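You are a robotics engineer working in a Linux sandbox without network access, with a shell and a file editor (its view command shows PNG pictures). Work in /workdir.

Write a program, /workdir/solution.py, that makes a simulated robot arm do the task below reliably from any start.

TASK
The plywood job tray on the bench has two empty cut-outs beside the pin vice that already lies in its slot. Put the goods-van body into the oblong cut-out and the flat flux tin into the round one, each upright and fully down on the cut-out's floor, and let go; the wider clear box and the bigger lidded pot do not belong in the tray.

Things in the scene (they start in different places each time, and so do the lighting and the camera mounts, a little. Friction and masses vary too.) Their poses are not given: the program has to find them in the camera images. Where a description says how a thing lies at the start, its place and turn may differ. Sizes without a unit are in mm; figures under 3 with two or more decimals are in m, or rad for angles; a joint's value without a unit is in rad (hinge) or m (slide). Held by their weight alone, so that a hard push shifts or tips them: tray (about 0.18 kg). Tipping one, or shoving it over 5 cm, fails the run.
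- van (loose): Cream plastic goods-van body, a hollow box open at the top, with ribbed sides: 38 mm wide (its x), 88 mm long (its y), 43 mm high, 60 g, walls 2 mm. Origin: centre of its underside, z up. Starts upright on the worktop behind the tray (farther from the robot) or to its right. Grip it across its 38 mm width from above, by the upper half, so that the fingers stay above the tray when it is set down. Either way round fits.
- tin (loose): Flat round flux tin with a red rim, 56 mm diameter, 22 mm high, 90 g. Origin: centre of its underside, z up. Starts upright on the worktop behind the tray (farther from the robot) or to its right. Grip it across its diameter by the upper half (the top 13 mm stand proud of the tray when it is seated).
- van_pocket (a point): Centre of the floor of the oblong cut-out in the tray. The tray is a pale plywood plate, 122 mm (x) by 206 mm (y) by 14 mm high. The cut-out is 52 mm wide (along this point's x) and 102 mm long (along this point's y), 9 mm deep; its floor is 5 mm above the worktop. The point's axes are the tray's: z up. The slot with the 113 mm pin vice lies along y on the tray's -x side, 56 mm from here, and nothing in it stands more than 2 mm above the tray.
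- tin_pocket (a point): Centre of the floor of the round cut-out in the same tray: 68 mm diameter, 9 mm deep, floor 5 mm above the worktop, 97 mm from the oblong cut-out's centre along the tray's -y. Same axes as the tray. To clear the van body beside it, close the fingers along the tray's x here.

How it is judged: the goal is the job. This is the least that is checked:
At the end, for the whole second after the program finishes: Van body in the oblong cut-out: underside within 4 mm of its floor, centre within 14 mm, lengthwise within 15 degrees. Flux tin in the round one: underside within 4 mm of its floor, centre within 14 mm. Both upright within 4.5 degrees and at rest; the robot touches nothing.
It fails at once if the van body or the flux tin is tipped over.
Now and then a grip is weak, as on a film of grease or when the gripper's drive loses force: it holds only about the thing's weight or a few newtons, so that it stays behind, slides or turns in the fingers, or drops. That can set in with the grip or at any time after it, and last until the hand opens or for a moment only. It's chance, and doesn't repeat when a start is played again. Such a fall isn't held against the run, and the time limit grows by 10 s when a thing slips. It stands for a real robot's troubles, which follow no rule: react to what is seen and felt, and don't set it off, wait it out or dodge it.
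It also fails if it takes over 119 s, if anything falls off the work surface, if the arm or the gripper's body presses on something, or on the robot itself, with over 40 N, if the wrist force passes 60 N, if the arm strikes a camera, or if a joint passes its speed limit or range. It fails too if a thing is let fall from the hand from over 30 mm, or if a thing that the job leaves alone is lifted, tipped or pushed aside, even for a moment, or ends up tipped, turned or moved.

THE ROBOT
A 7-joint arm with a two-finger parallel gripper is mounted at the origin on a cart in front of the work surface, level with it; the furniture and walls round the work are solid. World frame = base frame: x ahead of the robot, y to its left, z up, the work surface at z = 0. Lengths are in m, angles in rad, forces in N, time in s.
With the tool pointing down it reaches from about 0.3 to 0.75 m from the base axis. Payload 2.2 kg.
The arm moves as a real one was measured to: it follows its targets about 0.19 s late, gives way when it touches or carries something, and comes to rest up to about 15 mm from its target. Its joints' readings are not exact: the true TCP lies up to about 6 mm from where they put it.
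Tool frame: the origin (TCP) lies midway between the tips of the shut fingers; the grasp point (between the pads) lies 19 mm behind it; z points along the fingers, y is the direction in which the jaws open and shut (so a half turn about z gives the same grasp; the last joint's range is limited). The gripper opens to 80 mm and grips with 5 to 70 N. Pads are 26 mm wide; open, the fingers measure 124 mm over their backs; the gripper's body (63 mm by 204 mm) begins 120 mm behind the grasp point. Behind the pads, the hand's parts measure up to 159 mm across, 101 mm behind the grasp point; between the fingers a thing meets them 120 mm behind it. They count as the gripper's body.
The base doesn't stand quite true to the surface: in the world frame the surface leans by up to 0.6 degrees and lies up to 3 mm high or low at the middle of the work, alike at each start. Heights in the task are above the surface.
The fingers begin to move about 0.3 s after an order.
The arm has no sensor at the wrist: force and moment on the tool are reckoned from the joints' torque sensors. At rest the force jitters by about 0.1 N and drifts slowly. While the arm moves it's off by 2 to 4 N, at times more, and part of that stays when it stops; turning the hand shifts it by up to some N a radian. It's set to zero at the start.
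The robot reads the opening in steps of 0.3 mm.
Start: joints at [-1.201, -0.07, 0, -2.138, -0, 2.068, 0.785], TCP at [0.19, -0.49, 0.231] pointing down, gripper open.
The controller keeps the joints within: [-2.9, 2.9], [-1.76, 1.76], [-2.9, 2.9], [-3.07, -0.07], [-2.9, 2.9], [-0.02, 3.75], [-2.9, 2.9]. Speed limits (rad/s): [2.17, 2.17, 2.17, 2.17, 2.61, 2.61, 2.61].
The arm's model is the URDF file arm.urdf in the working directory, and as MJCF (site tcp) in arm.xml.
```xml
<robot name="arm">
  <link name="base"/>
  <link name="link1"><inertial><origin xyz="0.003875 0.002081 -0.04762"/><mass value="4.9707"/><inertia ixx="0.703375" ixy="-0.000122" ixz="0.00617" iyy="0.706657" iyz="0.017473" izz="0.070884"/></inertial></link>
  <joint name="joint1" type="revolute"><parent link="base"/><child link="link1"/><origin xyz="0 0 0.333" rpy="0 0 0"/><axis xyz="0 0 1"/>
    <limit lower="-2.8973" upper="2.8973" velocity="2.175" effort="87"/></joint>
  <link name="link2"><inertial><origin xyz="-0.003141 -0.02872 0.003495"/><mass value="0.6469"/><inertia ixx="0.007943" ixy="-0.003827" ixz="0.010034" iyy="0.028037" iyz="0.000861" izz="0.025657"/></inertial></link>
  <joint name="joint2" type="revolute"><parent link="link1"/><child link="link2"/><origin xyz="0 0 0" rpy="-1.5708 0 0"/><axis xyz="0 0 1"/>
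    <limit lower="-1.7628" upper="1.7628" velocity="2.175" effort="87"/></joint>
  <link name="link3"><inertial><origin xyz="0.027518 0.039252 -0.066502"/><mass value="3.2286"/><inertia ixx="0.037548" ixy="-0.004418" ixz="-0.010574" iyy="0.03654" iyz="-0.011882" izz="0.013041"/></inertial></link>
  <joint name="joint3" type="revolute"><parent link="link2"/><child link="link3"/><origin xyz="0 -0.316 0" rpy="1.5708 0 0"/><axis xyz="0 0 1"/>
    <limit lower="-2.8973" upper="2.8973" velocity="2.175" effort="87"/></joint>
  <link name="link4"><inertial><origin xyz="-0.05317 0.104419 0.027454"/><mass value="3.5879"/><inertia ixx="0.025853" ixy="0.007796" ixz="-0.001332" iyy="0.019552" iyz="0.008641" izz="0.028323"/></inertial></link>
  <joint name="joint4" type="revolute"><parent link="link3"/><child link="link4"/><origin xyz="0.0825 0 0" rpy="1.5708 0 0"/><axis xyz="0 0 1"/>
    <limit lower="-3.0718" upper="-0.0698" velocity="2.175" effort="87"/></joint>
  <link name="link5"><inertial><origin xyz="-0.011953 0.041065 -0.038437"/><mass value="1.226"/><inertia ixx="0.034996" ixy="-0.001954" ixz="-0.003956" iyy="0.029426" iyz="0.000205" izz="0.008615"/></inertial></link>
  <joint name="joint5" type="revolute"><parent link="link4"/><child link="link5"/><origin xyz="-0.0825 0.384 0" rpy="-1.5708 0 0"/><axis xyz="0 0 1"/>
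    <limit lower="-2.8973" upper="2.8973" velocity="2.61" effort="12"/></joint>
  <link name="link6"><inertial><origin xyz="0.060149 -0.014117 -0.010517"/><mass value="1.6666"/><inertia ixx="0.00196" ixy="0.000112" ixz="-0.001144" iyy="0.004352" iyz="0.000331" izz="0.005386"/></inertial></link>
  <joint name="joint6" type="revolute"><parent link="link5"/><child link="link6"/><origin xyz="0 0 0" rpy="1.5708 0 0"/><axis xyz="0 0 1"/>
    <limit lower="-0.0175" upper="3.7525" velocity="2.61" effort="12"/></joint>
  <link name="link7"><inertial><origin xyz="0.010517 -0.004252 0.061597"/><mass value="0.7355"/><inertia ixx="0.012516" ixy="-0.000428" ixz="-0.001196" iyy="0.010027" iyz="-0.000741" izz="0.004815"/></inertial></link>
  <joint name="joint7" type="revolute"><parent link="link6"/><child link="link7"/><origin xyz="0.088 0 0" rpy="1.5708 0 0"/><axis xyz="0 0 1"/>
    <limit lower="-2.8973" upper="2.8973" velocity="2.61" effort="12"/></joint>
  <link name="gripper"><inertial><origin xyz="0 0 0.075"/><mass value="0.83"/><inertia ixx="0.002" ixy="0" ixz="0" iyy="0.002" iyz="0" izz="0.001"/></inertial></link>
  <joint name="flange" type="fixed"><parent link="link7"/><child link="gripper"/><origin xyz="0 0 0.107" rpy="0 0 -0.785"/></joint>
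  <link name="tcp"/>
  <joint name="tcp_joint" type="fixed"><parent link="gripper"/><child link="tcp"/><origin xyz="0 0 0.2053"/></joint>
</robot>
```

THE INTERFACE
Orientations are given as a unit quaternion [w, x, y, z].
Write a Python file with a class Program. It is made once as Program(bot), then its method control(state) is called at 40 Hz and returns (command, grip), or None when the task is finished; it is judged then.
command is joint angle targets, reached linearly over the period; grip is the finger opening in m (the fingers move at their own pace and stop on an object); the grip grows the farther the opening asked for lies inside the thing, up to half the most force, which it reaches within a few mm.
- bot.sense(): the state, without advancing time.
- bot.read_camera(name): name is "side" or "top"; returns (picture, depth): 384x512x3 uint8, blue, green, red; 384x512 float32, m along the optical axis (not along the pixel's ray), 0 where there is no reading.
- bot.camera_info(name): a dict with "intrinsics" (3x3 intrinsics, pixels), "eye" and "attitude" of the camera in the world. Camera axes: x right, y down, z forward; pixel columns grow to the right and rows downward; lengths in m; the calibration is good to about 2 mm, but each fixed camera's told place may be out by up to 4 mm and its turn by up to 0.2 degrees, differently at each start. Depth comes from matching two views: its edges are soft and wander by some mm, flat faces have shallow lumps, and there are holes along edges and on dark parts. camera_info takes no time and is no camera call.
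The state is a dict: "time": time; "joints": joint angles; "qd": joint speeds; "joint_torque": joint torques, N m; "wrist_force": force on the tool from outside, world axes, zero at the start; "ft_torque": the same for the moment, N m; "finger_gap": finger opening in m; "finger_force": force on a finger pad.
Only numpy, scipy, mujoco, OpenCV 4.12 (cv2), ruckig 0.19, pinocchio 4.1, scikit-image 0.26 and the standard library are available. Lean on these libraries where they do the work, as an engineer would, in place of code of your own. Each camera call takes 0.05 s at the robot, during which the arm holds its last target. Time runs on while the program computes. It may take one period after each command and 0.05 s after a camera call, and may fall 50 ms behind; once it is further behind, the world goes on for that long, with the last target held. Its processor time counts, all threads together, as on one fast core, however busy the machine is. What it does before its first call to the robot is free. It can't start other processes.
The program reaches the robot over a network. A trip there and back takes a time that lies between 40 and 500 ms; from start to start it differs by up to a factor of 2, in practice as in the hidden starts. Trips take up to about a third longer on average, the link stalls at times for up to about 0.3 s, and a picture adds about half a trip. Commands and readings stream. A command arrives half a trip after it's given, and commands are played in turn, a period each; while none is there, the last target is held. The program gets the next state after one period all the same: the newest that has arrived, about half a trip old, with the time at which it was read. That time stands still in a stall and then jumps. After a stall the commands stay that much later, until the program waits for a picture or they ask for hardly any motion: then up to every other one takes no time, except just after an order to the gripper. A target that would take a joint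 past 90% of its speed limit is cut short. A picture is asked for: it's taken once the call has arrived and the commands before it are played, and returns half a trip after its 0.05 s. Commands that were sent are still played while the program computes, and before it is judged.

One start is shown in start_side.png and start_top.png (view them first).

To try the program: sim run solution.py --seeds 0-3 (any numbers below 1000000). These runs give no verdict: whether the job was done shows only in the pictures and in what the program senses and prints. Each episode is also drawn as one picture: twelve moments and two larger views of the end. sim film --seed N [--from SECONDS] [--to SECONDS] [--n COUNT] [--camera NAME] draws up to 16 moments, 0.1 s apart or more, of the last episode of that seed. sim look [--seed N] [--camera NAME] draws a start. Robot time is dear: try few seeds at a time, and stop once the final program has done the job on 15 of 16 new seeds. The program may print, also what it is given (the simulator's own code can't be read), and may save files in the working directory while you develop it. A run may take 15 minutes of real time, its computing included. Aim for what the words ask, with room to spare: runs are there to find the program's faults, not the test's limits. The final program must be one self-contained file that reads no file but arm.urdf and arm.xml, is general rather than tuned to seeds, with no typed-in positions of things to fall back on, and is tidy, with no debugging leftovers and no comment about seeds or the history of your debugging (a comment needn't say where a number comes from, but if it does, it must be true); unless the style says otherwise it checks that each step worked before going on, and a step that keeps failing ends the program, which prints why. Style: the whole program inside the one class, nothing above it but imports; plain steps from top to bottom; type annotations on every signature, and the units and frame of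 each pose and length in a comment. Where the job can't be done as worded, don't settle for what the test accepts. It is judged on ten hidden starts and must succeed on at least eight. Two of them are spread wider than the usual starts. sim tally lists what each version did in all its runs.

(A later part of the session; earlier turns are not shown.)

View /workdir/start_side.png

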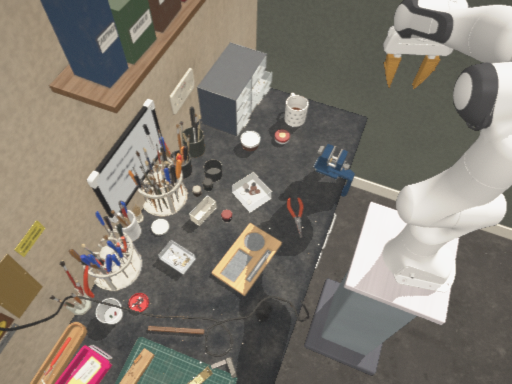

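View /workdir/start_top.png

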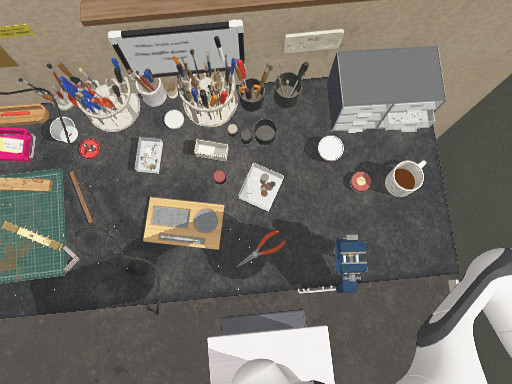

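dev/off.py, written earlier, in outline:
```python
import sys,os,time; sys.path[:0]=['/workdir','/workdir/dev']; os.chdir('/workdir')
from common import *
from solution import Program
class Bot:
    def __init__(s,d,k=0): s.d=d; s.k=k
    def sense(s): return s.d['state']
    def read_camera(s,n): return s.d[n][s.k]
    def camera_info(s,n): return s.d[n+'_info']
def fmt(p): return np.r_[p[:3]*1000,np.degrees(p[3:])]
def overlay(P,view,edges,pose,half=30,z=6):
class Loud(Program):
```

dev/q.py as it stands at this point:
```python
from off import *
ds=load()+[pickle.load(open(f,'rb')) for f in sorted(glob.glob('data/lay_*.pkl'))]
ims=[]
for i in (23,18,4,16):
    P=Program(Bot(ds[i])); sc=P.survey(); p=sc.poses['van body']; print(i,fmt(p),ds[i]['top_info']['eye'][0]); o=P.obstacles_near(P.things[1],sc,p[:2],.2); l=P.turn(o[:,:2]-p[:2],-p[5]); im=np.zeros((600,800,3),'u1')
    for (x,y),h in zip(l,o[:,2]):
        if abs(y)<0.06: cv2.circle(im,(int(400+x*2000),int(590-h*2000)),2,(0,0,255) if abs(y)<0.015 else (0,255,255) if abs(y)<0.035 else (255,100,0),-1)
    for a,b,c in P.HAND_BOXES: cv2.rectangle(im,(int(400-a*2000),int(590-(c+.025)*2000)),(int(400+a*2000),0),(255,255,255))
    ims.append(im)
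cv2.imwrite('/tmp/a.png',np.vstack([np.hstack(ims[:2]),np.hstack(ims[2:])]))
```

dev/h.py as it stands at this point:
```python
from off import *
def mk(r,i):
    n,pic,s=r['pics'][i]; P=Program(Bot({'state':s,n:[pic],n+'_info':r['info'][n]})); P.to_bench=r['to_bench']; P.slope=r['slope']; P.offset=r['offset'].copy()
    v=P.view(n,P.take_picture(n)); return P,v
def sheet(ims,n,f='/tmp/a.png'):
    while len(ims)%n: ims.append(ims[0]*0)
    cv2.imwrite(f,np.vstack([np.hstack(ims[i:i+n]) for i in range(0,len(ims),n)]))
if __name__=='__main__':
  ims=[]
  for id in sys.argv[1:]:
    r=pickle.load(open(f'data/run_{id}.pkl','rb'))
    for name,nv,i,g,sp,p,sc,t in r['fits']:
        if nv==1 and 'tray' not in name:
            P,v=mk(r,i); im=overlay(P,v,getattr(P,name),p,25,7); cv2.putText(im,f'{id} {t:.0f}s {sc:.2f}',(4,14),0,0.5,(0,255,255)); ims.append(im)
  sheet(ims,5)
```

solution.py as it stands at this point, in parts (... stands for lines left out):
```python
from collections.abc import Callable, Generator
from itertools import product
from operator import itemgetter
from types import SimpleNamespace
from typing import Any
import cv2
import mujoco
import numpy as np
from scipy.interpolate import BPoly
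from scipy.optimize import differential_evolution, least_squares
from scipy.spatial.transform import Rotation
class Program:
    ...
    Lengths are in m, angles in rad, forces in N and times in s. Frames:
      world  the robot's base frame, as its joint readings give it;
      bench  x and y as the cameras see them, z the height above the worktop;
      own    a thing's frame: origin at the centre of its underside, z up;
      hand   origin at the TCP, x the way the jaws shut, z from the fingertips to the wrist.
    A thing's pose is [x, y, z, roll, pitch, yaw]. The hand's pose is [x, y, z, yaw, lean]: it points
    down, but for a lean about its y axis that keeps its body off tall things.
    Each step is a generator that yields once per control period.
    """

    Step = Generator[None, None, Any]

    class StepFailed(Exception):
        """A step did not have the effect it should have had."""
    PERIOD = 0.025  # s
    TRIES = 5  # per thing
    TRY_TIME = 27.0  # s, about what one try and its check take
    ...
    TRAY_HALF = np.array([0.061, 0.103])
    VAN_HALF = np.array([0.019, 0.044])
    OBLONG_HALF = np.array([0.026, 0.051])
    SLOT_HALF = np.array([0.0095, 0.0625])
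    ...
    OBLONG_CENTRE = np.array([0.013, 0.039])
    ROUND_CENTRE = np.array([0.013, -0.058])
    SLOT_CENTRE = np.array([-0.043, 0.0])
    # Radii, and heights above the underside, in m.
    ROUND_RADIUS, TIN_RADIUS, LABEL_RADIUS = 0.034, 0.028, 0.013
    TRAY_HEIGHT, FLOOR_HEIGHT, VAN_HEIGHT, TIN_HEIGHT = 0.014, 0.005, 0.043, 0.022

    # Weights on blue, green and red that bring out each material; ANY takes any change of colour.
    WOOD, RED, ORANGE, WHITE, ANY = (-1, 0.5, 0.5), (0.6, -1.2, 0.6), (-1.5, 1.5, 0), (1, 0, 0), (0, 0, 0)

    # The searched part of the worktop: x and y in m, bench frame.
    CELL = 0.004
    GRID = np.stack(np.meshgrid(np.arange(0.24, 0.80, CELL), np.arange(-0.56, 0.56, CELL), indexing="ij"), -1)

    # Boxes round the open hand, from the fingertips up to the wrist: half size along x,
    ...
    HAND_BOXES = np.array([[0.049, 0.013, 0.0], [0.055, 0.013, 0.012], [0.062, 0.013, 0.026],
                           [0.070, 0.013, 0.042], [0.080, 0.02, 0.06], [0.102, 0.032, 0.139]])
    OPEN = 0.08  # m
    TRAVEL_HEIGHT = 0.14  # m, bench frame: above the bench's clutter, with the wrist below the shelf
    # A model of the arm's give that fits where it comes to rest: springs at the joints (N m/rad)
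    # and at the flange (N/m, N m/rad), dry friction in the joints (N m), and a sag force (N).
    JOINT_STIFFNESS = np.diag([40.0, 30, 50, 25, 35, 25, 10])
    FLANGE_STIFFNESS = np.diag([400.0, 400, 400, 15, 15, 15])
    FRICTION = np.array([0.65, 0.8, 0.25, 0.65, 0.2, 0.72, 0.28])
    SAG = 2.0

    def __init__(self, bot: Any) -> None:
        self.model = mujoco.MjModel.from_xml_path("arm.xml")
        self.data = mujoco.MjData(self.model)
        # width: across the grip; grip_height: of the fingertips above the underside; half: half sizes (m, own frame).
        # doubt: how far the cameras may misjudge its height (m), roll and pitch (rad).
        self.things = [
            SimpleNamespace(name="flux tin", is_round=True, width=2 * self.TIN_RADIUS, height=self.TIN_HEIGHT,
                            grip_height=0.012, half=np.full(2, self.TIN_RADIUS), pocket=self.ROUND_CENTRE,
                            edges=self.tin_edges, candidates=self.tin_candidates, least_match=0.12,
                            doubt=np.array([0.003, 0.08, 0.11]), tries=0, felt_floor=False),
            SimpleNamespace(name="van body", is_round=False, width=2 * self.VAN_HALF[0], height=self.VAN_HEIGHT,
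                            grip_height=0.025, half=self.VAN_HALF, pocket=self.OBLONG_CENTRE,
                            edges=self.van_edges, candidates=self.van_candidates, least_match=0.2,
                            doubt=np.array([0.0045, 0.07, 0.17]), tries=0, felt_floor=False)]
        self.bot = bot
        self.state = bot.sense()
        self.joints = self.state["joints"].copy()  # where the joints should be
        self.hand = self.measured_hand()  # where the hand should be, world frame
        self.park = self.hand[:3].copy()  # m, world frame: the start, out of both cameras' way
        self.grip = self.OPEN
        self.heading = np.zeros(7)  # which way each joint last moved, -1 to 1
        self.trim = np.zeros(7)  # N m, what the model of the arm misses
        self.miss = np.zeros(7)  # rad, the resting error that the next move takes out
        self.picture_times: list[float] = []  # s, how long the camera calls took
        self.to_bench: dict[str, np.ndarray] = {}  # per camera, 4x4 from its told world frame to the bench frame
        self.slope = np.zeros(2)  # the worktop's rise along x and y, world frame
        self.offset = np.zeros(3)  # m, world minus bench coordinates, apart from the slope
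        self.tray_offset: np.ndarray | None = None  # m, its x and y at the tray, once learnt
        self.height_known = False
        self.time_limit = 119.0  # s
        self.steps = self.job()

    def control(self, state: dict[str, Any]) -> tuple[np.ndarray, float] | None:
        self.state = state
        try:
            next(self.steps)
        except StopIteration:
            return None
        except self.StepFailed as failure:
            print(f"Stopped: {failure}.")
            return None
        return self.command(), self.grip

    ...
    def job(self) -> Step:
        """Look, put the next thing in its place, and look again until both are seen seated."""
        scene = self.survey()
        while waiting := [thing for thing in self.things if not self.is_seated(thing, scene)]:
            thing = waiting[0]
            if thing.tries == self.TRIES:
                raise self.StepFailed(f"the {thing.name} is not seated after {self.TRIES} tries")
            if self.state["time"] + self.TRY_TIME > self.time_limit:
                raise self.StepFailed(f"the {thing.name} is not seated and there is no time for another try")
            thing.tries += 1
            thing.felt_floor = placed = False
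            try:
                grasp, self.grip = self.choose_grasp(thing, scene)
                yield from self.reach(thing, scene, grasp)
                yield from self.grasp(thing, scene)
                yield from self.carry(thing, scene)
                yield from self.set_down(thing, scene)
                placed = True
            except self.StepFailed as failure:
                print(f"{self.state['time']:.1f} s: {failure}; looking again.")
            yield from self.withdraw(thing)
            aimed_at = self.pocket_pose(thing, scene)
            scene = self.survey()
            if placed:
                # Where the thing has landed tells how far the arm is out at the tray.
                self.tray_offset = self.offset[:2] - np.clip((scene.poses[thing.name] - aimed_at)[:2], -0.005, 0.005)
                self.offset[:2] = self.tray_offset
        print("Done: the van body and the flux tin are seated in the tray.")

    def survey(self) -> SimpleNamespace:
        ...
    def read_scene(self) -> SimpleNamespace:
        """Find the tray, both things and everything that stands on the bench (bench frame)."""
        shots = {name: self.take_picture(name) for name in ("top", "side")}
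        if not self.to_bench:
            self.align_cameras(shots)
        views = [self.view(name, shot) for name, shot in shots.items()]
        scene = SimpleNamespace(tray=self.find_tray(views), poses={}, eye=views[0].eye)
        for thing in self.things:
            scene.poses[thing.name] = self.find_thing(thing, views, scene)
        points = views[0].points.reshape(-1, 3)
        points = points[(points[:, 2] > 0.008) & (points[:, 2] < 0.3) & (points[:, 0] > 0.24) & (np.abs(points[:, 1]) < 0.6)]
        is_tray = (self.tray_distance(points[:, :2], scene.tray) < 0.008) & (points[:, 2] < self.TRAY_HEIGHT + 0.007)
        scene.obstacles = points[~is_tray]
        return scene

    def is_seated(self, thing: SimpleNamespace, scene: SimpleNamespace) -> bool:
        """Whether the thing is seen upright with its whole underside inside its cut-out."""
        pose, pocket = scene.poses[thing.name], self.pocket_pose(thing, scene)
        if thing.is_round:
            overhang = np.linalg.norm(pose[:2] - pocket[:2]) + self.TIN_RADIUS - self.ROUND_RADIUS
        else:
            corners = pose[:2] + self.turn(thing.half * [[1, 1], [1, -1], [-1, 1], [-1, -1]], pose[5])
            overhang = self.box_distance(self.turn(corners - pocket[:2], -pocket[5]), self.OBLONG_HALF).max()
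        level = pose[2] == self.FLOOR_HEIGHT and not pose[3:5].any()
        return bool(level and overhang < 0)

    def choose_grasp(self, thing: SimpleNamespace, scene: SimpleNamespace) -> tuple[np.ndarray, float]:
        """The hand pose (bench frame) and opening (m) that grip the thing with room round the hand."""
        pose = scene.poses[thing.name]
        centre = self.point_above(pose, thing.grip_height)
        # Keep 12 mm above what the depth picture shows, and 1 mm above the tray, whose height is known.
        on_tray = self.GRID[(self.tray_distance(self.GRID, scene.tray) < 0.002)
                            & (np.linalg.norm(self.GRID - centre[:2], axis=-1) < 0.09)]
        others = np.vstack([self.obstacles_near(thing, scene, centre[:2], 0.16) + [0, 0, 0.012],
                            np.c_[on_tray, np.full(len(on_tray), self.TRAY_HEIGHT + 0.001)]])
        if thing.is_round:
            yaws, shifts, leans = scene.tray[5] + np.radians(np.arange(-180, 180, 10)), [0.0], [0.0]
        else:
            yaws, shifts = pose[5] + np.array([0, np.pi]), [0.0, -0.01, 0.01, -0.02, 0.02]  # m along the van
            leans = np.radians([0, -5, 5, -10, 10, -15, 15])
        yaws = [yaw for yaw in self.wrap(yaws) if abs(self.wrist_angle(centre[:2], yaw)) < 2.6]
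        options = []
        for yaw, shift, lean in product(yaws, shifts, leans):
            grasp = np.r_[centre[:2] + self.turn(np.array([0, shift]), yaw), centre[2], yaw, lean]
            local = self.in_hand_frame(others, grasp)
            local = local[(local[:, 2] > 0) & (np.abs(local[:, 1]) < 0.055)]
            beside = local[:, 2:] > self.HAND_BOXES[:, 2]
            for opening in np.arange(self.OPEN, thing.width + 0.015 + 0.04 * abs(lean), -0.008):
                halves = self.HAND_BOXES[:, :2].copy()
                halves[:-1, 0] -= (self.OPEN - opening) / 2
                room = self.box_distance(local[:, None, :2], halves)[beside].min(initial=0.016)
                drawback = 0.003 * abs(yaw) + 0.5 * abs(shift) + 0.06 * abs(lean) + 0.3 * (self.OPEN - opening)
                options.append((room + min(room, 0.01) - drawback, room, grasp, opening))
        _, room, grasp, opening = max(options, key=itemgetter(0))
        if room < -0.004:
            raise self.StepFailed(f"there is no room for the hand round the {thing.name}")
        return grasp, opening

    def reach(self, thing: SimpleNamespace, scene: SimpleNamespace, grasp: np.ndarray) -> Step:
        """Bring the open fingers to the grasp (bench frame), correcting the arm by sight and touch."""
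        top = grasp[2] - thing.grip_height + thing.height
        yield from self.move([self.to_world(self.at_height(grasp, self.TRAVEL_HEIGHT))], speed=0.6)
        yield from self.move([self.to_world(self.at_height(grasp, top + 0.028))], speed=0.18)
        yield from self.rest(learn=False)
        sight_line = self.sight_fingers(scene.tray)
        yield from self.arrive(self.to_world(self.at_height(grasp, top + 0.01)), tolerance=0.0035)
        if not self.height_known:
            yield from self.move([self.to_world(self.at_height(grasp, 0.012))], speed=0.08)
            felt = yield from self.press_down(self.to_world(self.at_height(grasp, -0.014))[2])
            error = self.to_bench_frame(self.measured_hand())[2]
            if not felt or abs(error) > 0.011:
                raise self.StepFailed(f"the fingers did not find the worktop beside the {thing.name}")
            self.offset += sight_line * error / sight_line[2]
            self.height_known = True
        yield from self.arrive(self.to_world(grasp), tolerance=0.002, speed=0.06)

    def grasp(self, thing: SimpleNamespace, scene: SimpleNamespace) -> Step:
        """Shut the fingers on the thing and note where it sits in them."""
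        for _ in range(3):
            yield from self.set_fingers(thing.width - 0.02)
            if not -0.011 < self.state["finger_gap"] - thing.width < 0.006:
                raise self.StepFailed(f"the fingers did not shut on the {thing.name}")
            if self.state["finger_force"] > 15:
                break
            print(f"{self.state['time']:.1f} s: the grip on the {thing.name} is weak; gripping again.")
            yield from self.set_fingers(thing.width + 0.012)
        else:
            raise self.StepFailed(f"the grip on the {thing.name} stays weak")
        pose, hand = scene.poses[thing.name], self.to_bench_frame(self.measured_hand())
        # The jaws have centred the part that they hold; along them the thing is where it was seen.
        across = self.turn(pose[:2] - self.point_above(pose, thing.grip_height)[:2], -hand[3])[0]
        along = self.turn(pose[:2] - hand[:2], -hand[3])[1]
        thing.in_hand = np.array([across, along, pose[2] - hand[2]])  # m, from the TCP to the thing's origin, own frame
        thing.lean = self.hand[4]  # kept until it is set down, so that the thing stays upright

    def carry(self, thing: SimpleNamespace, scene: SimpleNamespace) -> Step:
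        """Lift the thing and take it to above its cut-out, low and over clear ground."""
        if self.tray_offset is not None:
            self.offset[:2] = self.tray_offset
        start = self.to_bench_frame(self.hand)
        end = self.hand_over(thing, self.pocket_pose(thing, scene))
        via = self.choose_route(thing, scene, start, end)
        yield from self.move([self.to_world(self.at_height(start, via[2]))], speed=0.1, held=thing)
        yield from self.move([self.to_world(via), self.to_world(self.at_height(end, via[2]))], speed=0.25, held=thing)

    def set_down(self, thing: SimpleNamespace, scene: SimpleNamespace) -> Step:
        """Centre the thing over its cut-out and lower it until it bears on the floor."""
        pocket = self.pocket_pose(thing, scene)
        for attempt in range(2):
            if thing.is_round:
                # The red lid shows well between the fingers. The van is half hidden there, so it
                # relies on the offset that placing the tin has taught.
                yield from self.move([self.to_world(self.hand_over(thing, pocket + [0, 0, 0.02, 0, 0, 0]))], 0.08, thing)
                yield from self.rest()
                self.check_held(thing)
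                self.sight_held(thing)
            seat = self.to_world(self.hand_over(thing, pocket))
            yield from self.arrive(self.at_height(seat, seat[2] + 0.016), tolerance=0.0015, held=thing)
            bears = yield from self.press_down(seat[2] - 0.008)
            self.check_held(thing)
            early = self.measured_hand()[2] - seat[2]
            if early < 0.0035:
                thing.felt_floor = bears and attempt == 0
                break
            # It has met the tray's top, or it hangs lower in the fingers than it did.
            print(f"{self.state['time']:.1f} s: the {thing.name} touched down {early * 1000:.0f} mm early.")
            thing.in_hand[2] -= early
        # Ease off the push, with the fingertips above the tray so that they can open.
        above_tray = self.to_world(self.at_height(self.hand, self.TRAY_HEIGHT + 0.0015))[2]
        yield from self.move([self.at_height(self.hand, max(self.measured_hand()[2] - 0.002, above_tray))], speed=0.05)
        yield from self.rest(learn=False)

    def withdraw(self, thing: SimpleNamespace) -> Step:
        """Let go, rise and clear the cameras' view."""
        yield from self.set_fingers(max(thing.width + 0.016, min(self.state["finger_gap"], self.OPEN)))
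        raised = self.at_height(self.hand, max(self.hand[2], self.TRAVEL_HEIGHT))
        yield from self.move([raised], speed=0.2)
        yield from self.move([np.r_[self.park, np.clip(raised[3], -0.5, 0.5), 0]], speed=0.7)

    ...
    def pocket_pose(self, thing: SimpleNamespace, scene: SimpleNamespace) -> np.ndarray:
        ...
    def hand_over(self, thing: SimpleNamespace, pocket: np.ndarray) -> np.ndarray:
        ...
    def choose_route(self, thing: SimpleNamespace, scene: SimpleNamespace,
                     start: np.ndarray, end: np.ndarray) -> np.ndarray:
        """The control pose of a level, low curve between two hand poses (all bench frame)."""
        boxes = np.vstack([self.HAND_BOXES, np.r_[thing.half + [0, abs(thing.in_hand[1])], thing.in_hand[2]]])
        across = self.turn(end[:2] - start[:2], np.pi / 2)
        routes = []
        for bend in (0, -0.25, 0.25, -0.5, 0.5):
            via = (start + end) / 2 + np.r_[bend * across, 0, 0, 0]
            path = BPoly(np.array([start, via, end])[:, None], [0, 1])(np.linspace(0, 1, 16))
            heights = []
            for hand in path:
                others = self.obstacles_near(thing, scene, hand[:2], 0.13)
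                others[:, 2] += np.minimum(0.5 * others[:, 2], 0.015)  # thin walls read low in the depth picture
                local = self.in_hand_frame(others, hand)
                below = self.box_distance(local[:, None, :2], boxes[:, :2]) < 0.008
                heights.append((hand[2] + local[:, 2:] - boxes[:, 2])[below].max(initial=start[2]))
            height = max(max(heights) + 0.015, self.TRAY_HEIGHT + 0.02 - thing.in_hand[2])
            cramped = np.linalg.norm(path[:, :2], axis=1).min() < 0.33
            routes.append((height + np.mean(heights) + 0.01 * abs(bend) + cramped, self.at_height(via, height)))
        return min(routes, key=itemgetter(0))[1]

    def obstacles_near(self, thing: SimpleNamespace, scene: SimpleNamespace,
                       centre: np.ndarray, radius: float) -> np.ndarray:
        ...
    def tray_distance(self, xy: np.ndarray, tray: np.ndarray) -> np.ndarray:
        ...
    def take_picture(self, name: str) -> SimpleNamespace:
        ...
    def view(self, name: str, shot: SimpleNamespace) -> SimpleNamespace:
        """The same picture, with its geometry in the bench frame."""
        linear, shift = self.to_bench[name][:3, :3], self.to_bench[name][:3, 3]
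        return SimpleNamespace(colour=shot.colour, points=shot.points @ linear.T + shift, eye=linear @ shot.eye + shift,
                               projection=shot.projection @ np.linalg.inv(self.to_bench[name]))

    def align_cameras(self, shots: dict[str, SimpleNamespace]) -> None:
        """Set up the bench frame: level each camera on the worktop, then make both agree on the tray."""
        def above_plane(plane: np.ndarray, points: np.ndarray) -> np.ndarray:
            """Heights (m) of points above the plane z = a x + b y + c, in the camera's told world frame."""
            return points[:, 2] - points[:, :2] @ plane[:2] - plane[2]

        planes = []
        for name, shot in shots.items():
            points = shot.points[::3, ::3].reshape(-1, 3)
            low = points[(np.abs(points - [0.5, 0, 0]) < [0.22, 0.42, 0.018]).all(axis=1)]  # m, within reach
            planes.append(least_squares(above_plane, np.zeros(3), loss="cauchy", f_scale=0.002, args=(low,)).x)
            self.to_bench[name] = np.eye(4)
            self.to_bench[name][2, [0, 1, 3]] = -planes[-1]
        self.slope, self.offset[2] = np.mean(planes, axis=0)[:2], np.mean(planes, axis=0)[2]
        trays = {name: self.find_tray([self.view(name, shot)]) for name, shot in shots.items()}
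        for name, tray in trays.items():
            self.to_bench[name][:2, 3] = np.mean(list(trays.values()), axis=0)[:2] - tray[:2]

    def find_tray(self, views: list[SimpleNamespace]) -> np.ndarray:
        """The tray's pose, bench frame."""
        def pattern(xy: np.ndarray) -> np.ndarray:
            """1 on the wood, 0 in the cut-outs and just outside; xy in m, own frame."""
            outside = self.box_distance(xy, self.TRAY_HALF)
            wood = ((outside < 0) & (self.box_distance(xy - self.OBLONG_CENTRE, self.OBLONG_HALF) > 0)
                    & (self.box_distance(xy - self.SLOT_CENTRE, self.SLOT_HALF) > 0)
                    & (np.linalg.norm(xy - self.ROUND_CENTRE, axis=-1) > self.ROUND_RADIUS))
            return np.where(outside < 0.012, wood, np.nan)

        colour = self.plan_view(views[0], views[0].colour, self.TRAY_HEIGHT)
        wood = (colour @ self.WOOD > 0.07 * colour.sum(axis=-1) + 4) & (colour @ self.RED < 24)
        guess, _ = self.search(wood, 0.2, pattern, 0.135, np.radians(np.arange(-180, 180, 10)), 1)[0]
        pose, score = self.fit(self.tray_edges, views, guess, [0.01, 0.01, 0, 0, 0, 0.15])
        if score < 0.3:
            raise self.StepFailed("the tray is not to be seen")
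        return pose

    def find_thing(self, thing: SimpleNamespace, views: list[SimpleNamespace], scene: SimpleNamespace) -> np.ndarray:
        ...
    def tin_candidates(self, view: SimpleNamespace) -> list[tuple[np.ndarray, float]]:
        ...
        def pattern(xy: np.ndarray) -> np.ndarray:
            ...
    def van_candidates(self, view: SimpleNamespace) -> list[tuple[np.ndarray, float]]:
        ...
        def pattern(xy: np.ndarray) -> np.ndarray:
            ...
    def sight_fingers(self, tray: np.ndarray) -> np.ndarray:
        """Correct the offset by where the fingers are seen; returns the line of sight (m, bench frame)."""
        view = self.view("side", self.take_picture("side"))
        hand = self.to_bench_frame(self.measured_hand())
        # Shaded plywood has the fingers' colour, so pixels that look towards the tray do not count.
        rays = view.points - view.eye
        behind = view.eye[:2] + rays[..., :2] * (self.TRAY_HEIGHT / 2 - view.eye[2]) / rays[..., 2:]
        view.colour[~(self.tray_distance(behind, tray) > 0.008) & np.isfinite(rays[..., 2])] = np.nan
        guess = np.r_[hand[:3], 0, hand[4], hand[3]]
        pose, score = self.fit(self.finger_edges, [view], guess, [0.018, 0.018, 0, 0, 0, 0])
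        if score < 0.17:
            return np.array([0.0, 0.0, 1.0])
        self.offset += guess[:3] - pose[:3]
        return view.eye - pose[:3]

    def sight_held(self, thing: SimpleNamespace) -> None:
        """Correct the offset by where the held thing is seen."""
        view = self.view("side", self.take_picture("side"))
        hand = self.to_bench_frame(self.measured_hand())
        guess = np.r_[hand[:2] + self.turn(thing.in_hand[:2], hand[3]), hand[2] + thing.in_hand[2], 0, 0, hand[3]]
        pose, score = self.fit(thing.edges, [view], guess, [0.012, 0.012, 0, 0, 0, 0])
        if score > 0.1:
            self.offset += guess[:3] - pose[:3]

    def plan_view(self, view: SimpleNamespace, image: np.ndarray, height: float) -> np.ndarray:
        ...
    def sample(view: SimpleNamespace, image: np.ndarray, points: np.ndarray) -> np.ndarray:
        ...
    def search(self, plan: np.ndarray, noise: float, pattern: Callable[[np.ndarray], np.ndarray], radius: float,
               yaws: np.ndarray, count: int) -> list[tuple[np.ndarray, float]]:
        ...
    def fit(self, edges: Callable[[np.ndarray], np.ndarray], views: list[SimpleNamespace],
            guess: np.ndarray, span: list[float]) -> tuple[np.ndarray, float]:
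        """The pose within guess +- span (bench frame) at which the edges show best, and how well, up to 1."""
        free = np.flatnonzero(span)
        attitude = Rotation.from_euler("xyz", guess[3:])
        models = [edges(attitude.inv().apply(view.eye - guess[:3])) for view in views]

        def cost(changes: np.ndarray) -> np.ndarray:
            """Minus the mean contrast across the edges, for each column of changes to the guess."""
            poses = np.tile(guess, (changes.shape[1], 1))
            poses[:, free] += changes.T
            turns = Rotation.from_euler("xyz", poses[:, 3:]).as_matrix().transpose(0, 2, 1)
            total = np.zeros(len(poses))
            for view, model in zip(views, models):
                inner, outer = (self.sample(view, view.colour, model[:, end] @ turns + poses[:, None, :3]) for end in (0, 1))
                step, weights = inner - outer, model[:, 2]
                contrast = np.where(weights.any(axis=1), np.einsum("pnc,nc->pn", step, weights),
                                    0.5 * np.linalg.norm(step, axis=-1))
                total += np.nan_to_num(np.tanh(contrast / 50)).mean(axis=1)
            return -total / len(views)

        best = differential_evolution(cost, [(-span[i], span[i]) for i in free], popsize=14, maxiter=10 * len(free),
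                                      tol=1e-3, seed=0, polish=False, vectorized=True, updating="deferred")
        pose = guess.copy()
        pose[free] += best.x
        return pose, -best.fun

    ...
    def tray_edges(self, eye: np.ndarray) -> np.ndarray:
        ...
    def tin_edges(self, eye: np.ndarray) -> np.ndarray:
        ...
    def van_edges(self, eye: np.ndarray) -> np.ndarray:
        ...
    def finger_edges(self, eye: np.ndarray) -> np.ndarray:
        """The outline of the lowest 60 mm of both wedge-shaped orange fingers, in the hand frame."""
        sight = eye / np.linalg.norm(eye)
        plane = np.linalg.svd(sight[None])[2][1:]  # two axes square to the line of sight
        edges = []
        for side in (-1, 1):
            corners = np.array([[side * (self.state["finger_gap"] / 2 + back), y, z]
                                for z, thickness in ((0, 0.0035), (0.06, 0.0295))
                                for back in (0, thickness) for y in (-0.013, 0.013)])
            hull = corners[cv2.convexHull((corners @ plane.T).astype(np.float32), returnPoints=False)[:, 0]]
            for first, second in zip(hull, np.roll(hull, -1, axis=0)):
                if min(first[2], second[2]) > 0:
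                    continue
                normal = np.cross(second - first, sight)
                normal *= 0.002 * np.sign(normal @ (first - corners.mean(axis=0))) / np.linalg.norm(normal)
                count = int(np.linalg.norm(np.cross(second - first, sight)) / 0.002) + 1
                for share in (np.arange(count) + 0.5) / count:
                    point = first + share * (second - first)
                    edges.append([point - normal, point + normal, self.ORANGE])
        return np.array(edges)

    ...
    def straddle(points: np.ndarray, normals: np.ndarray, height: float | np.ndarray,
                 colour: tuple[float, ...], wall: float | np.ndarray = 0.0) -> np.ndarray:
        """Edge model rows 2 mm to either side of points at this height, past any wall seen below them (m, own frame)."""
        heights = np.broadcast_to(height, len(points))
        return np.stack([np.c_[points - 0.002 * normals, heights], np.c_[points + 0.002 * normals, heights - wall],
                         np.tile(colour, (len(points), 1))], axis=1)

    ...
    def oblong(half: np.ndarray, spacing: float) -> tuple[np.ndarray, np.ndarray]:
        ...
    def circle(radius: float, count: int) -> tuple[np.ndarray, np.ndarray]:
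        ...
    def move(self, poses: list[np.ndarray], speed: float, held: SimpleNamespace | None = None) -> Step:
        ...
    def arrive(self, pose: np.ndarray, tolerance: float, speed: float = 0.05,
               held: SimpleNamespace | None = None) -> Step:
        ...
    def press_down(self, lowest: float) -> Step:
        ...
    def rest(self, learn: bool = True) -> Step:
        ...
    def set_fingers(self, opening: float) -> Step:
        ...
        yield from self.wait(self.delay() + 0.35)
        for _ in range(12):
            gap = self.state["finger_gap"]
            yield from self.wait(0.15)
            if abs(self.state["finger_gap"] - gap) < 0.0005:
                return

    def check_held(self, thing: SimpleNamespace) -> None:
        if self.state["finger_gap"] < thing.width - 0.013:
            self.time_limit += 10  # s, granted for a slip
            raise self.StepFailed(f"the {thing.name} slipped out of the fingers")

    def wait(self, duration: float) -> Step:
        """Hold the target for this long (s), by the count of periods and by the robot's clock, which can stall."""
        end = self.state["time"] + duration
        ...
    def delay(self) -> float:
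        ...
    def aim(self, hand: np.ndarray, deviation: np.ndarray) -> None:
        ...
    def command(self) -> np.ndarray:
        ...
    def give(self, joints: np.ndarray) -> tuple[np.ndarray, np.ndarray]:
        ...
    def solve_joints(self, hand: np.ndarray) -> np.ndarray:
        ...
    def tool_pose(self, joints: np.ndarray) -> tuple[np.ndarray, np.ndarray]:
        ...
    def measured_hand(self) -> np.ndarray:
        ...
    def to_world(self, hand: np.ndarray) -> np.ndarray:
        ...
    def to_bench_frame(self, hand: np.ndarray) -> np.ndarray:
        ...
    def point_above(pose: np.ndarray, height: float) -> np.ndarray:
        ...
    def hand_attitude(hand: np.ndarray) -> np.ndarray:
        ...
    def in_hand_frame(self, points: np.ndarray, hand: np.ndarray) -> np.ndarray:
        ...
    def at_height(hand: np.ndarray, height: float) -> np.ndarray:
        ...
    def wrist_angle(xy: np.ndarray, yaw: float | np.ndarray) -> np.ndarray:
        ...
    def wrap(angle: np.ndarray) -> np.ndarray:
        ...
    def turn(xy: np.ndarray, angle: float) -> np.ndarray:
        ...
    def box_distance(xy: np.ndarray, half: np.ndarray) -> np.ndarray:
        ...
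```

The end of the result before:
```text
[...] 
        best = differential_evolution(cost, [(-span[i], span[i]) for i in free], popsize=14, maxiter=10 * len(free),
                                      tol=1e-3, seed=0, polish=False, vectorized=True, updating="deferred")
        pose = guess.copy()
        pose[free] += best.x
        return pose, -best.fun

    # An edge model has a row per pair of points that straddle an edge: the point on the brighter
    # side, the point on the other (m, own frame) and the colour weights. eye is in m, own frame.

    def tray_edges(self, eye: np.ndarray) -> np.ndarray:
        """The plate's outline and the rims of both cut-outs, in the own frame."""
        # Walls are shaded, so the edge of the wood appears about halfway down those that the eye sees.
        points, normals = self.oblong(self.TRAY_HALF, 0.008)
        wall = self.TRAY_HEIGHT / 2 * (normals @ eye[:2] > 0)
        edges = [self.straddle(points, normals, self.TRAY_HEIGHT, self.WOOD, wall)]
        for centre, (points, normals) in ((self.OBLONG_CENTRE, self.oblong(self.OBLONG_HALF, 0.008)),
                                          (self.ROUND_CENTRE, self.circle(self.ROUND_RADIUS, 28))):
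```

```bash
cd /workdir; python - <<'E'
s=open('solution.py').read()
def rep(a,b):
    global s
    assert a in s,a
    s=s.replace(a,b)
def between(a,b,new):
    global s
    i=s.index(a); j=s.index(b,i); s=s[:i]+new+s[j:]
rep("""        wood = (colour @ self.WOOD > 0.07 * colour.sum(axis=-1) + 4) & (colour @ self.RED < 24)
        guess, _ = self.search(wood, 0.2, pattern, 0.135,""","""        wood = np.clip(colour @ self.WOOD, 10, 45) * (colour @ self.RED < 24)
        guess, _ = self.search(wood, 6, pattern, 0.135,""")
rep("if score < 0.3:","if score < 0.2:")
rep('["finger_force"] > 15:','["finger_force"] > 27:  # N; a sound grip gives 35')
between("        points = views[0].points.reshape(-1, 3)","        return scene",'''        points = views[0].points.reshape(-1, 3)
        points = points[((points > [0.24, -0.6, 0.008]) & (points < [1.0, 0.6, 0.3])).all(axis=1)]  # m, bench frame
        is_tray = (self.tray_distance(points[:, :2], scene.tray) < 0.008) & (points[:, 2] < self.TRAY_HEIGHT + 0.007)
        scene.obstacles = points[~is_tray]  # m, bench frame
''')
between("                yield from self.move([self.to_world(self.hand_over(thing, pocket + [0","            early = self",'''                hover = self.hand_over(thing, pocket) + [0, 0, 0.02, 0, 0]  # m, bench frame
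                yield from self.move([self.to_world(hover)], speed=0.08, held=thing)
                yield from self.rest()
                self.sight_held(thing)
            seat = self.to_world(self.hand_over(thing, pocket))  # world frame: stop 16 mm above, then aim 8 mm below
            yield from self.arrive(self.at_height(seat, seat[2] + 0.016), tolerance=0.0015, held=thing)
            bears = yield from self.press_down(seat[2] - 0.008)
            self.check_held(thing)
''')
rep("early = self.measured_hand()[2] - seat[2]\n","early = self.measured_hand()[2] - seat[2]  # m\n")
rep("""        view = self.view("side", self.take_picture("side"))
        hand = self.to_bench_frame(self.measured_hand())
        guess = np.r_[hand[:2] + self.turn""","""        view = self.view("side", self.take_picture("side"))
        self.check_held(thing)
        hand = self.to_bench_frame(self.measured_hand())
        guess = np.r_[hand[:2] + self.turn""")
rep("""        if score > 0.1:
            self.offset += guess[:3] - pose[:3]
""","""        if score > 0.1:
            self.offset += guess[:3] - pose[:3]
            self.tray_offset = self.offset[:2].copy()
""")
rep('"""Correct the offset by where the held thing is seen."""','"""Correct the offset (m) by where the thing held over the tray is seen (bench frame)."""')
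rep("""                inner, outer = (self.sample(view, view.colour, model[:, end] @ turns + poses[:, None, :3]) for end in (0, 1))
""","""                inner, outer = (self.sample(view, view.colour, model[:, end] @ turns + poses[:, None, :3])
                                for end in (0, 1))
""")
rep("Edge model rows 2 mm to either side of points at this height, past any wall seen below them (m, own frame).","Edge rows 2 mm to either side of points at this height, past any wall seen below (m, own frame).")
rep("The pose within guess +- span (bench frame) at which the edges show best, and how well, up to 1.","The pose within guess +- span (m, rad, bench frame) at which the edges show best, and a score up to 1.")
rep("        top = grasp[2] - thing.grip_height + thing.height\n","        top = grasp[2] - thing.grip_height + thing.height  # m, bench frame, like the heights below\n")
rep("        if not self.height_known:\n","        if not self.height_known:\n            # Touch the worktop once, on both sides of the thing, to learn the fingertips' true height.\n")
rep("error = self.to_bench_frame(self.measured_hand())[2]\n","error = self.to_bench_frame(self.measured_hand())[2]  # m\n")
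rep("        pose, pocket = scene.poses[thing.name], self.pocket_pose(thing, scene)\n","        pose, pocket = scene.poses[thing.name], self.pocket_pose(thing, scene)  # bench frame; overhang in m\n")
rep("        centre = self.point_above(pose, thing.grip_height)\n","        centre = self.point_above(pose, thing.grip_height)  # m, bench frame, like the points round it\n")
rep("        options = []\n","        options = []  # merit (m), room round the hand (m, enough from 16 mm on), grasp, opening\n")
rep("            local = self.in_hand_frame(others, grasp)\n","            local = self.in_hand_frame(others, grasp)  # m, hand frame\n")
rep("        pose, hand = scene.poses[thing.name], self.to_bench_frame(self.measured_hand())\n","        pose, hand = scene.poses[thing.name], self.to_bench_frame(self.measured_hand())  # bench frame\n")
rep("        thing.in_hand = np.array([across, along, pose[2] - hand[2]])  # m, from the TCP to the thing's origin, own frame\n        thing.lean = self.hand[4]  # kept until it is set down, so that the thing stays upright\n",
"        # From the TCP to the thing's origin: m, along the hand frame's axes without its lean.\n        thing.in_hand = np.array([across, along, pose[2] - hand[2]])\n        thing.lean = self.hand[4]  # rad, kept until it is set down, so that the thing stays upright\n")
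rep("        start = self.to_bench_frame(self.hand)\n","        start = self.to_bench_frame(self.hand)  # start, end and via are hand poses, bench frame\n")
rep("        pocket = self.pocket_pose(thing, scene)\n        for attempt","        pocket = self.pocket_pose(thing, scene)  # bench frame\n        for attempt")
rep("with the fingertips above the tray so that they can open.","with the fingertips above the tray so that they can open (m, world frame).")
rep("max(self.hand[2], self.TRAVEL_HEIGHT))\n","max(self.hand[2], self.TRAVEL_HEIGHT))  # world frame\n")
rep('"""Let go, rise and clear the cameras\' view."""','"""Let go by opening 16 mm wider than the thing, rise and clear the cameras\' view."""')
rep('"""Shut the fingers on the thing and note where it sits in them."""','"""Shut the fingers on the thing, check the gap (m) and the force, and note where it sits in them."""')
rep("            heights = []\n","            heights = []  # m, bench frame: the lowest at which the TCP can pass each point of the path\n")
rep("< 0.33\n","< 0.33  # m from the base axis\n")
rep("    def check_held(self, thing: SimpleNamespace) -> None:\n",'    def check_held(self, thing: SimpleNamespace) -> None:\n        """Fail if the gap (m) shows that the fingers have shut past the thing."""\n')
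rep("    def __init__(self, bot: Any) -> None:\n",'    def __init__(self, bot: Any) -> None:\n        """Load the arm\'s model and note where the arm starts."""\n')
rep("float] | None:\n",'float] | None:\n        """Advance the job by one period; returns the joint targets (rad) and the opening (m), or None at the end."""\n')
rep("  # where the joints should be","  # rad, where the joints should be").__class__
rep("        self.grip = self.OPEN\n        self.heading","        self.grip = self.OPEN  # m, the opening asked for\n        self.heading")
rep("        # doubt: how far the cameras may misjudge its height (m), roll and pitch (rad).\n","        # pocket: its cut-out's centre (m, tray's own frame); least_match: the worst match that counts as seeing it.\n        # doubt: how far the cameras may misjudge its height (m), roll and pitch (rad).\n")
rep("            aimed_at = self.pocket_pose(thing, scene)\n","            aimed_at = self.pocket_pose(thing, scene)  # bench frame\n")
rep("how far the arm is out at the tray.","how far the arm is out at the tray (m).")
rep("        edges = []\n        for side in (-1, 1):\n","        edges = []\n        for side in (-1, 1):\n            # The finger's corners, m: 26 mm wide, thickening from the tip upwards.\n")
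rep("    Each step is a generator","    Bare numbers that stand for lengths are in m, in the frame of the pose or points they go with.\n    Each step is a generator")
open('solution.py','w').write(s)
E
awk 'length>120' solution.py
cat > dev/stress.py <<'E'
from off import *
from multiprocessing import Pool
ds=load()+[pickle.load(open(f,'rb')) for f in sorted(glob.glob('data/lay_*.pkl'))]
G=[(0.6,.6,.6),(1.2,1.2,1.2),(1.15,1,.88),(.85,1,1.12)]
def one(i):
    d=ds[i]; P=Program(Bot(d)); ref=P.read_scene(); out=[]
    for g in G:
        e=dict(d)
        for n in ('top','side'): e[n]=[(np.clip(d[n][0][0]*np.array(g),0,255).astype('u1'),d[n][0][1])]
        try:
            sc=Program(Bot(e)).read_scene(); out.append(max([np.linalg.norm(sc.tray[:2]-ref.tray[:2])]+[np.linalg.norm(sc.poses[k][:2]-ref.poses[k][:2]) for k in sc.poses])*1000)
        except Program.StepFailed as x: out.append(-1); print(i,g,x)
    return out
cv2.setNumThreads(1)
print(np.array(Pool(4).map(one,range(32))).T)
E
cd dev; OMP_NUM_THREADS=1 python stress.py
```

```text
5 (1.2, 1.2, 1.2) the tray is not to be seen
5 (1.15, 1, 0.88) the tray is not to be seen
5 (0.85, 1, 1.12) the tray is not to be seen
8 (0.6, 0.6, 0.6) the flux tin is not to be seen upright on the bench
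9 (0.85, 1, 1.12) the tray is not to be seen
17 (0.85, 1, 1.12) the tray is not to be seen
24 (0.85, 1, 1.12) the tray is not to be seen
25 (0.6, 0.6, 0.6) the flux tin is not to be seen upright on the bench
1 (0.85, 1, 1.12) the tray is not to be seen
11 (1.2, 1.2, 1.2) the tray is not to be seen
11 (0.85, 1, 1.12) the tray is not to be seen
18 (0.6, 0.6, 0.6) the van body is not to be seen upright on the bench
19 (0.85, 1, 1.12) the tray is not to be seen
26 (0.85, 1, 1.12) the tray is not to be seen
7 (0.85, 1, 1.12) the tray is not to be seen
14 (0.85, 1, 1.12) the tray is not to be seen
15 (0.6, 0.6, 0.6) the van body is not to be seen upright on the bench
28 (0.85, 1, 1.12) the tray is not to be seen
3 (0.85, 1, 1.12) the tray is not to be seen
30 (0.85, 1, 1.12) the tray is not to be seen
[[ 0.2  0.2  0.2  0.2  0.1  0.1  0.2  0.3 -1.   0.1  0.1  0.2  0.3  0.2  0.2 -1.   0.2  0.2 -1.  16.6  0.1  0.2  0.2  0.2  0.4 -1.   0.3  0.2  0.3  0.2  0.1  0.3]
 [ 0.2  0.4  0.3  0.4  0.2 -1.   0.5  0.6  0.1  0.2  0.2 -1.   0.2  0.7  0.1  0.4  0.3  0.3  0.1  0.3  0.1  0.3  0.1  0.3  1.2  0.5  0.2  0.1  2.1  0.1  0.2  0.4]
 [ 0.2  0.5  0.3  0.5  0.3 -1.   0.5  0.5  0.2  0.3  0.3  0.9  0.2  0.5  0.4  0.1  0.3  0.4  0.3  0.3  0.1  0.2  0.3  0.4  0.5  0.2  0.3  0.2  0.6  0.2  0.2  0.2]
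 [ 0.2 -1.   0.1 -1.   0.3 -1.   0.3 -1.   0.4 -1.   0.2 -1.   0.3  0.2 -1.   0.1  0.2 -1.   0.2 -1.   0.2  0.2  0.2  0.2 -1.   0.1 -1.   0.2 -1.   0.4 -1.   0.2]]
```

```bash
cd /workdir; python - <<'E'
s=open('solution.py').read()
def rep(a,b):
    global s
    assert a in s,a
    s=s.replace(a,b)
rep("""        wood = np.clip(colour @ self.WOOD, 10, 45) * (colour @ self.RED < 24)
        guess, _ = self.search(wood, 6,""","""        wood = np.clip(colour @ self.WOOD, 20, 60)
        guess, _ = self.search(wood, 6,""")
rep("(-1, 0.5, 0.5), (0.6","(-0.9, 0.5, 0.55), (0.6")
rep("""            points = shot.points[::3, ::3].reshape(-1, 3)
            low = points[(np.abs(points - [0.5, 0, 0]) < [0.22, 0.42, 0.018]).all(axis=1)]  # m, within reach
            planes.append(least_squares(above_plane, np.zeros(3), loss="cauchy", f_scale=0.002, args=(low,)).x)
""","""            low = (np.abs(shot.points - [0.5, 0, 0]) < [0.22, 0.42, 0.018]).all(axis=-1)  # m, within reach
            self.gains[name] = np.float32(80 / np.median(shot.colour[low], axis=0))
            points = shot.points[low][::9]
            planes.append(least_squares(above_plane, np.zeros(3), loss="cauchy", f_scale=0.002, args=(points,)).x)
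""")
rep("Set up the bench frame: level each camera on the worktop, then make both agree on the tray.","Level and white-balance each camera on the worktop, then make both agree on the tray's place.")
rep('''"""The same picture, with its geometry in the bench frame."""''','''"""The same picture, white-balanced and with its geometry (m) in the bench frame."""''')
rep("""SimpleNamespace(colour=shot.colour, points=shot.points @ linear.T + shift, eye=linear @ shot.eye + shift,
                               projection""","""SimpleNamespace(colour=shot.colour * self.gains[name], points=shot.points @ linear.T + shift,
                               eye=linear @ shot.eye + shift,
                               projection""")
rep("        self.slope = np.zeros(2)","        self.gains: dict[str, np.ndarray] = {}  # per camera, the colour gains that make the worktop a set grey\n        self.slope = np.zeros(2)")
open('solution.py','w').write(s)
w=open('dev/wrap.txt').read().replace("to_bench=s.to_bench,","to_bench=s.to_bench,gains=s.gains,"); open('dev/wrap.txt','w').write(w)
w=open('dev/h.py').read().replace("P.to_bench=r['to_bench'];","P.to_bench=r['to_bench']; P.gains=r['gains'];"); open('dev/h.py','w').write(w)
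E
awk 'length>120' solution.py; cd dev; OMP_NUM_THREADS=1 python stress.py; sed -i 's/o\[0\],\*o\[4:\]/o[2],*[x for x in o[4:] if isinstance(x,str)]/' lay.py; python lay.py
```

```text
[[ 0.2  0.2  0.1  0.2  0.2  0.1  0.2  0.1  0.1  0.2  0.1  0.1  0.2  0.2  0.1  0.2  0.1  0.1  0.1  0.2  0.2  0.2  0.2  0.1  0.1  0.1  0.1  0.1  0.2  0.2  0.1  0.2]
 [ 0.2  0.4  0.2  0.4  0.2 -1.   0.4  0.6  0.1  0.1  0.2 -1.   0.3  0.6  0.4  0.2  0.2  0.6  0.2  0.3  0.2  0.4  0.2  0.1  1.   0.2  0.2  0.2 -1.   0.2  0.3  0.2]
 [ 0.2  0.2  0.1  0.2  0.1  0.2  0.1  0.2  0.1  0.2  0.1  0.2  0.2  0.1  0.2  0.2  0.1  0.1  0.1  0.1  0.1  0.2  0.2  0.3  0.2  0.1  0.1  0.1  0.1  0.1  0.1  0.2]
 [ 0.2  0.2  0.1  0.2  0.3  0.4  0.2  0.   0.1  0.1  0.2  0.2  0.2  0.2  0.1  0.1  0.2  0.2  0.1  0.2  0.2  0.1  0.1  0.1  0.3  0.1  0.1  0.1  0.3  0.1  0.2  0.2]]
245736 0.71 0.27/0.02 yaw 3 lean 0 sh 0 op 80 h 34 0.1s | 0.45/0.14 yaw 10 lean 0 sh 0 op 80 h 34 0.1s
247970 0.67 0.35/0.02 yaw -64 lean 0 sh 0 op 80 h 36 0.2s | 0.36/0.18 yaw 4 lean 0 sh 0 op 80 h 34 0.1s
232635 0.74 0.26/0.02 yaw 35 lean 0 sh 0 op 80 h 34 0.1s | 0.35/0.15 yaw -0 lean 0 sh 0 op 80 h 34 0.1s
248092 0.64 0.28/0.02 yaw 4 lean 0 sh 0 op 80 h 39 0.1s | 0.36/0.12 yaw 12 lean 0 sh 0 op 80 h 34 0.1s
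249736 0.66 0.39/0.02 yaw 26 lean 0 sh 0 op 80 h 34 0.1s | 0.32/0.15 yaw -15 lean -5 sh 0 op 80 h 44 0.2s
223688 0.47 0.33/0.02 yaw 74 lean 0 sh 0 op 80 h 37 0.2s | 0.30/0.16 yaw -1 lean 0 sh 0 op 80 h 34 0.1s
232349 0.64 0.32/0.03 yaw 15 lean 0 sh 0 op 80 h 34 0.1s | 0.34/0.14 yaw -15 lean 0 sh 0 op 80 h 53 0.2s
249772 0.65 0.31/0.02 yaw 1 lean 0 sh 0 op 80 h 34 0.1s | 0.35/0.17 yaw 37 lean 0 sh 0 op 80 h 34 0.1s
252874 0.71 0.20/0.02 yaw -2 lean 0 sh 0 op 80 h 50 0.1s | 0.32/0.15 yaw -9 lean 0 sh 0 op 80 h 34 0.1s
216001 0.7 0.28/0.02 yaw 4 lean 0 sh 0 op 80 h 34 0.1s | 0.37/0.12 yaw 9 lean 0 sh 0 op 80 h 34 0.2s
233984 0.69 0.30/0.02 yaw 24 lean 0 sh 0 op 80 h 34 0.1s | 0.39/0.16 yaw -3 lean 0 sh 0 op 80 h 34 0.1s
228793 0.57 0.29/0.01 yaw -67 lean 0 sh 0 op 80 h 37 0.1s | 0.30/0.16 yaw -3 lean 0 sh 0 op 80 h 34 0.1s
223085 0.7 0.33/0.02 yaw 8 lean 0 sh 0 op 80 h 34 0.1s | 0.41/0.17 yaw -21 lean 0 sh 0 op 80 h 34 0.1s
233256 0.63 0.34/0.02 yaw 63 lean 0 sh 0 op 80 h 34 0.1s | 0.34/0.14 yaw -8 lean 0 sh 0 op 80 h 34 0.2s
224559 0.7 0.37/0.02 yaw 63 lean 0 sh 0 op 80 h 47 0.2s | 0.38/0.16 yaw -6 lean 0 sh 0 op 80 h 34 0.1s
214036 0.72 0.30/0.02 yaw 49 lean 0 sh 0 op 80 h 34 0.1s | 0.29/0.16 yaw -10 lean 0 sh 0 op 80 h 34 0.1s
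224903 0.75 0.23/0.03 yaw -4 lean 0 sh 0 op 80 h 34 0.1s | 0.34/0.16 yaw 18 lean 0 sh 0 op 80 h 34 0.1s
226528 0.65 0.33/0.02 yaw -1 lean 0 sh 0 op 80 h 34 0.1s | 0.39/0.17 yaw -24 lean 0 sh 0 op 80 h 34 0.1s
225690 0.74 0.33/0.02 yaw 2 lean 0 sh 0 op 80 h 34 0.1s | 0.29/0.17 yaw 11 lean 0 sh 20 op 80 h 34 0.2s
252974 0.69 0.35/0.02 yaw 28 lean 0 sh 0 op 80 h 50 0.2s | 0.33/0.14 yaw 3 lean 0 sh 0 op 80 h 34 0.1s
228122 0.7 0.43/0.02 yaw -0 lean 0 sh 0 op 80 h 34 0.1s | 0.38/0.16 yaw 21 lean 0 sh 0 op 80 h 34 0.1s
256838 0.69 0.28/0.03 yaw -2 lean 0 sh 0 op 80 h 48 0.1s | 0.34/0.09 yaw -22 lean 0 sh 0 op 80 h 34 0.1s
234938 0.67 0.32/0.03 yaw -53 lean 0 sh 0 op 80 h 34 0.1s | 0.34/0.14 yaw -2 lean 0 sh 0 op 80 h 34 0.1s
232508 0.69 0.31/0.02 yaw -1 lean 0 sh 0 op 80 h 36 0.1s | 0.36/0.12 yaw -24 lean -15 sh 0 op 80 h 34 0.2s
248915 0.58 0.26/0.02 yaw 49 lean 0 sh 0 op 80 h 55 0.2s | 0.37/0.15 yaw 15 lean 0 sh 0 op 80 h 34 0.1s
254378 0.6 0.20/0.02 yaw -25 lean 0 sh 0 op 80 h 34 0.1s | 0.35/0.15 yaw -19 lean 0 sh 0 op 80 h 34 0.1s
242453 0.67 0.36/0.02 yaw -1 lean 0 sh 0 op 80 h 34 0.2s | 0.41/0.14 yaw -22 lean 0 sh 0 op 80 h 34 0.1s
226816 0.75 0.34/0.02 yaw -0 lean 0 sh 0 op 80 h 34 0.1s | 0.37/0.15 yaw 9 lean 0 sh 0 op 80 h 34 0.2s
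245339 0.59 0.32/0.02 yaw -5 lean 0 sh 0 op 80 h 34 0.1s | 0.32/0.13 yaw 8 lean 0 sh 0 op 80 h 34 0.1s
214834 0.67 0.24/0.02 yaw -5 lean 0 sh 0 op 80 h 34 0.1s | 0.34/0.14 yaw 28 lean 0 sh 0 op 80 h 34 0.1s
223519 0.66 0.32/0.02 yaw 10 lean 0 sh 0 op 80 h 34 0.1s | 0.40/0.16 yaw -22 lean 0 sh 0 op 80 h 34 0.1s
228605 0.76 0.23/0.02 yaw -1 lean 0 sh 0 op 80 h 34 0.1s | 0.32/0.13 yaw -24 lean 0 sh 0 op 80 h 34 0.1s
```

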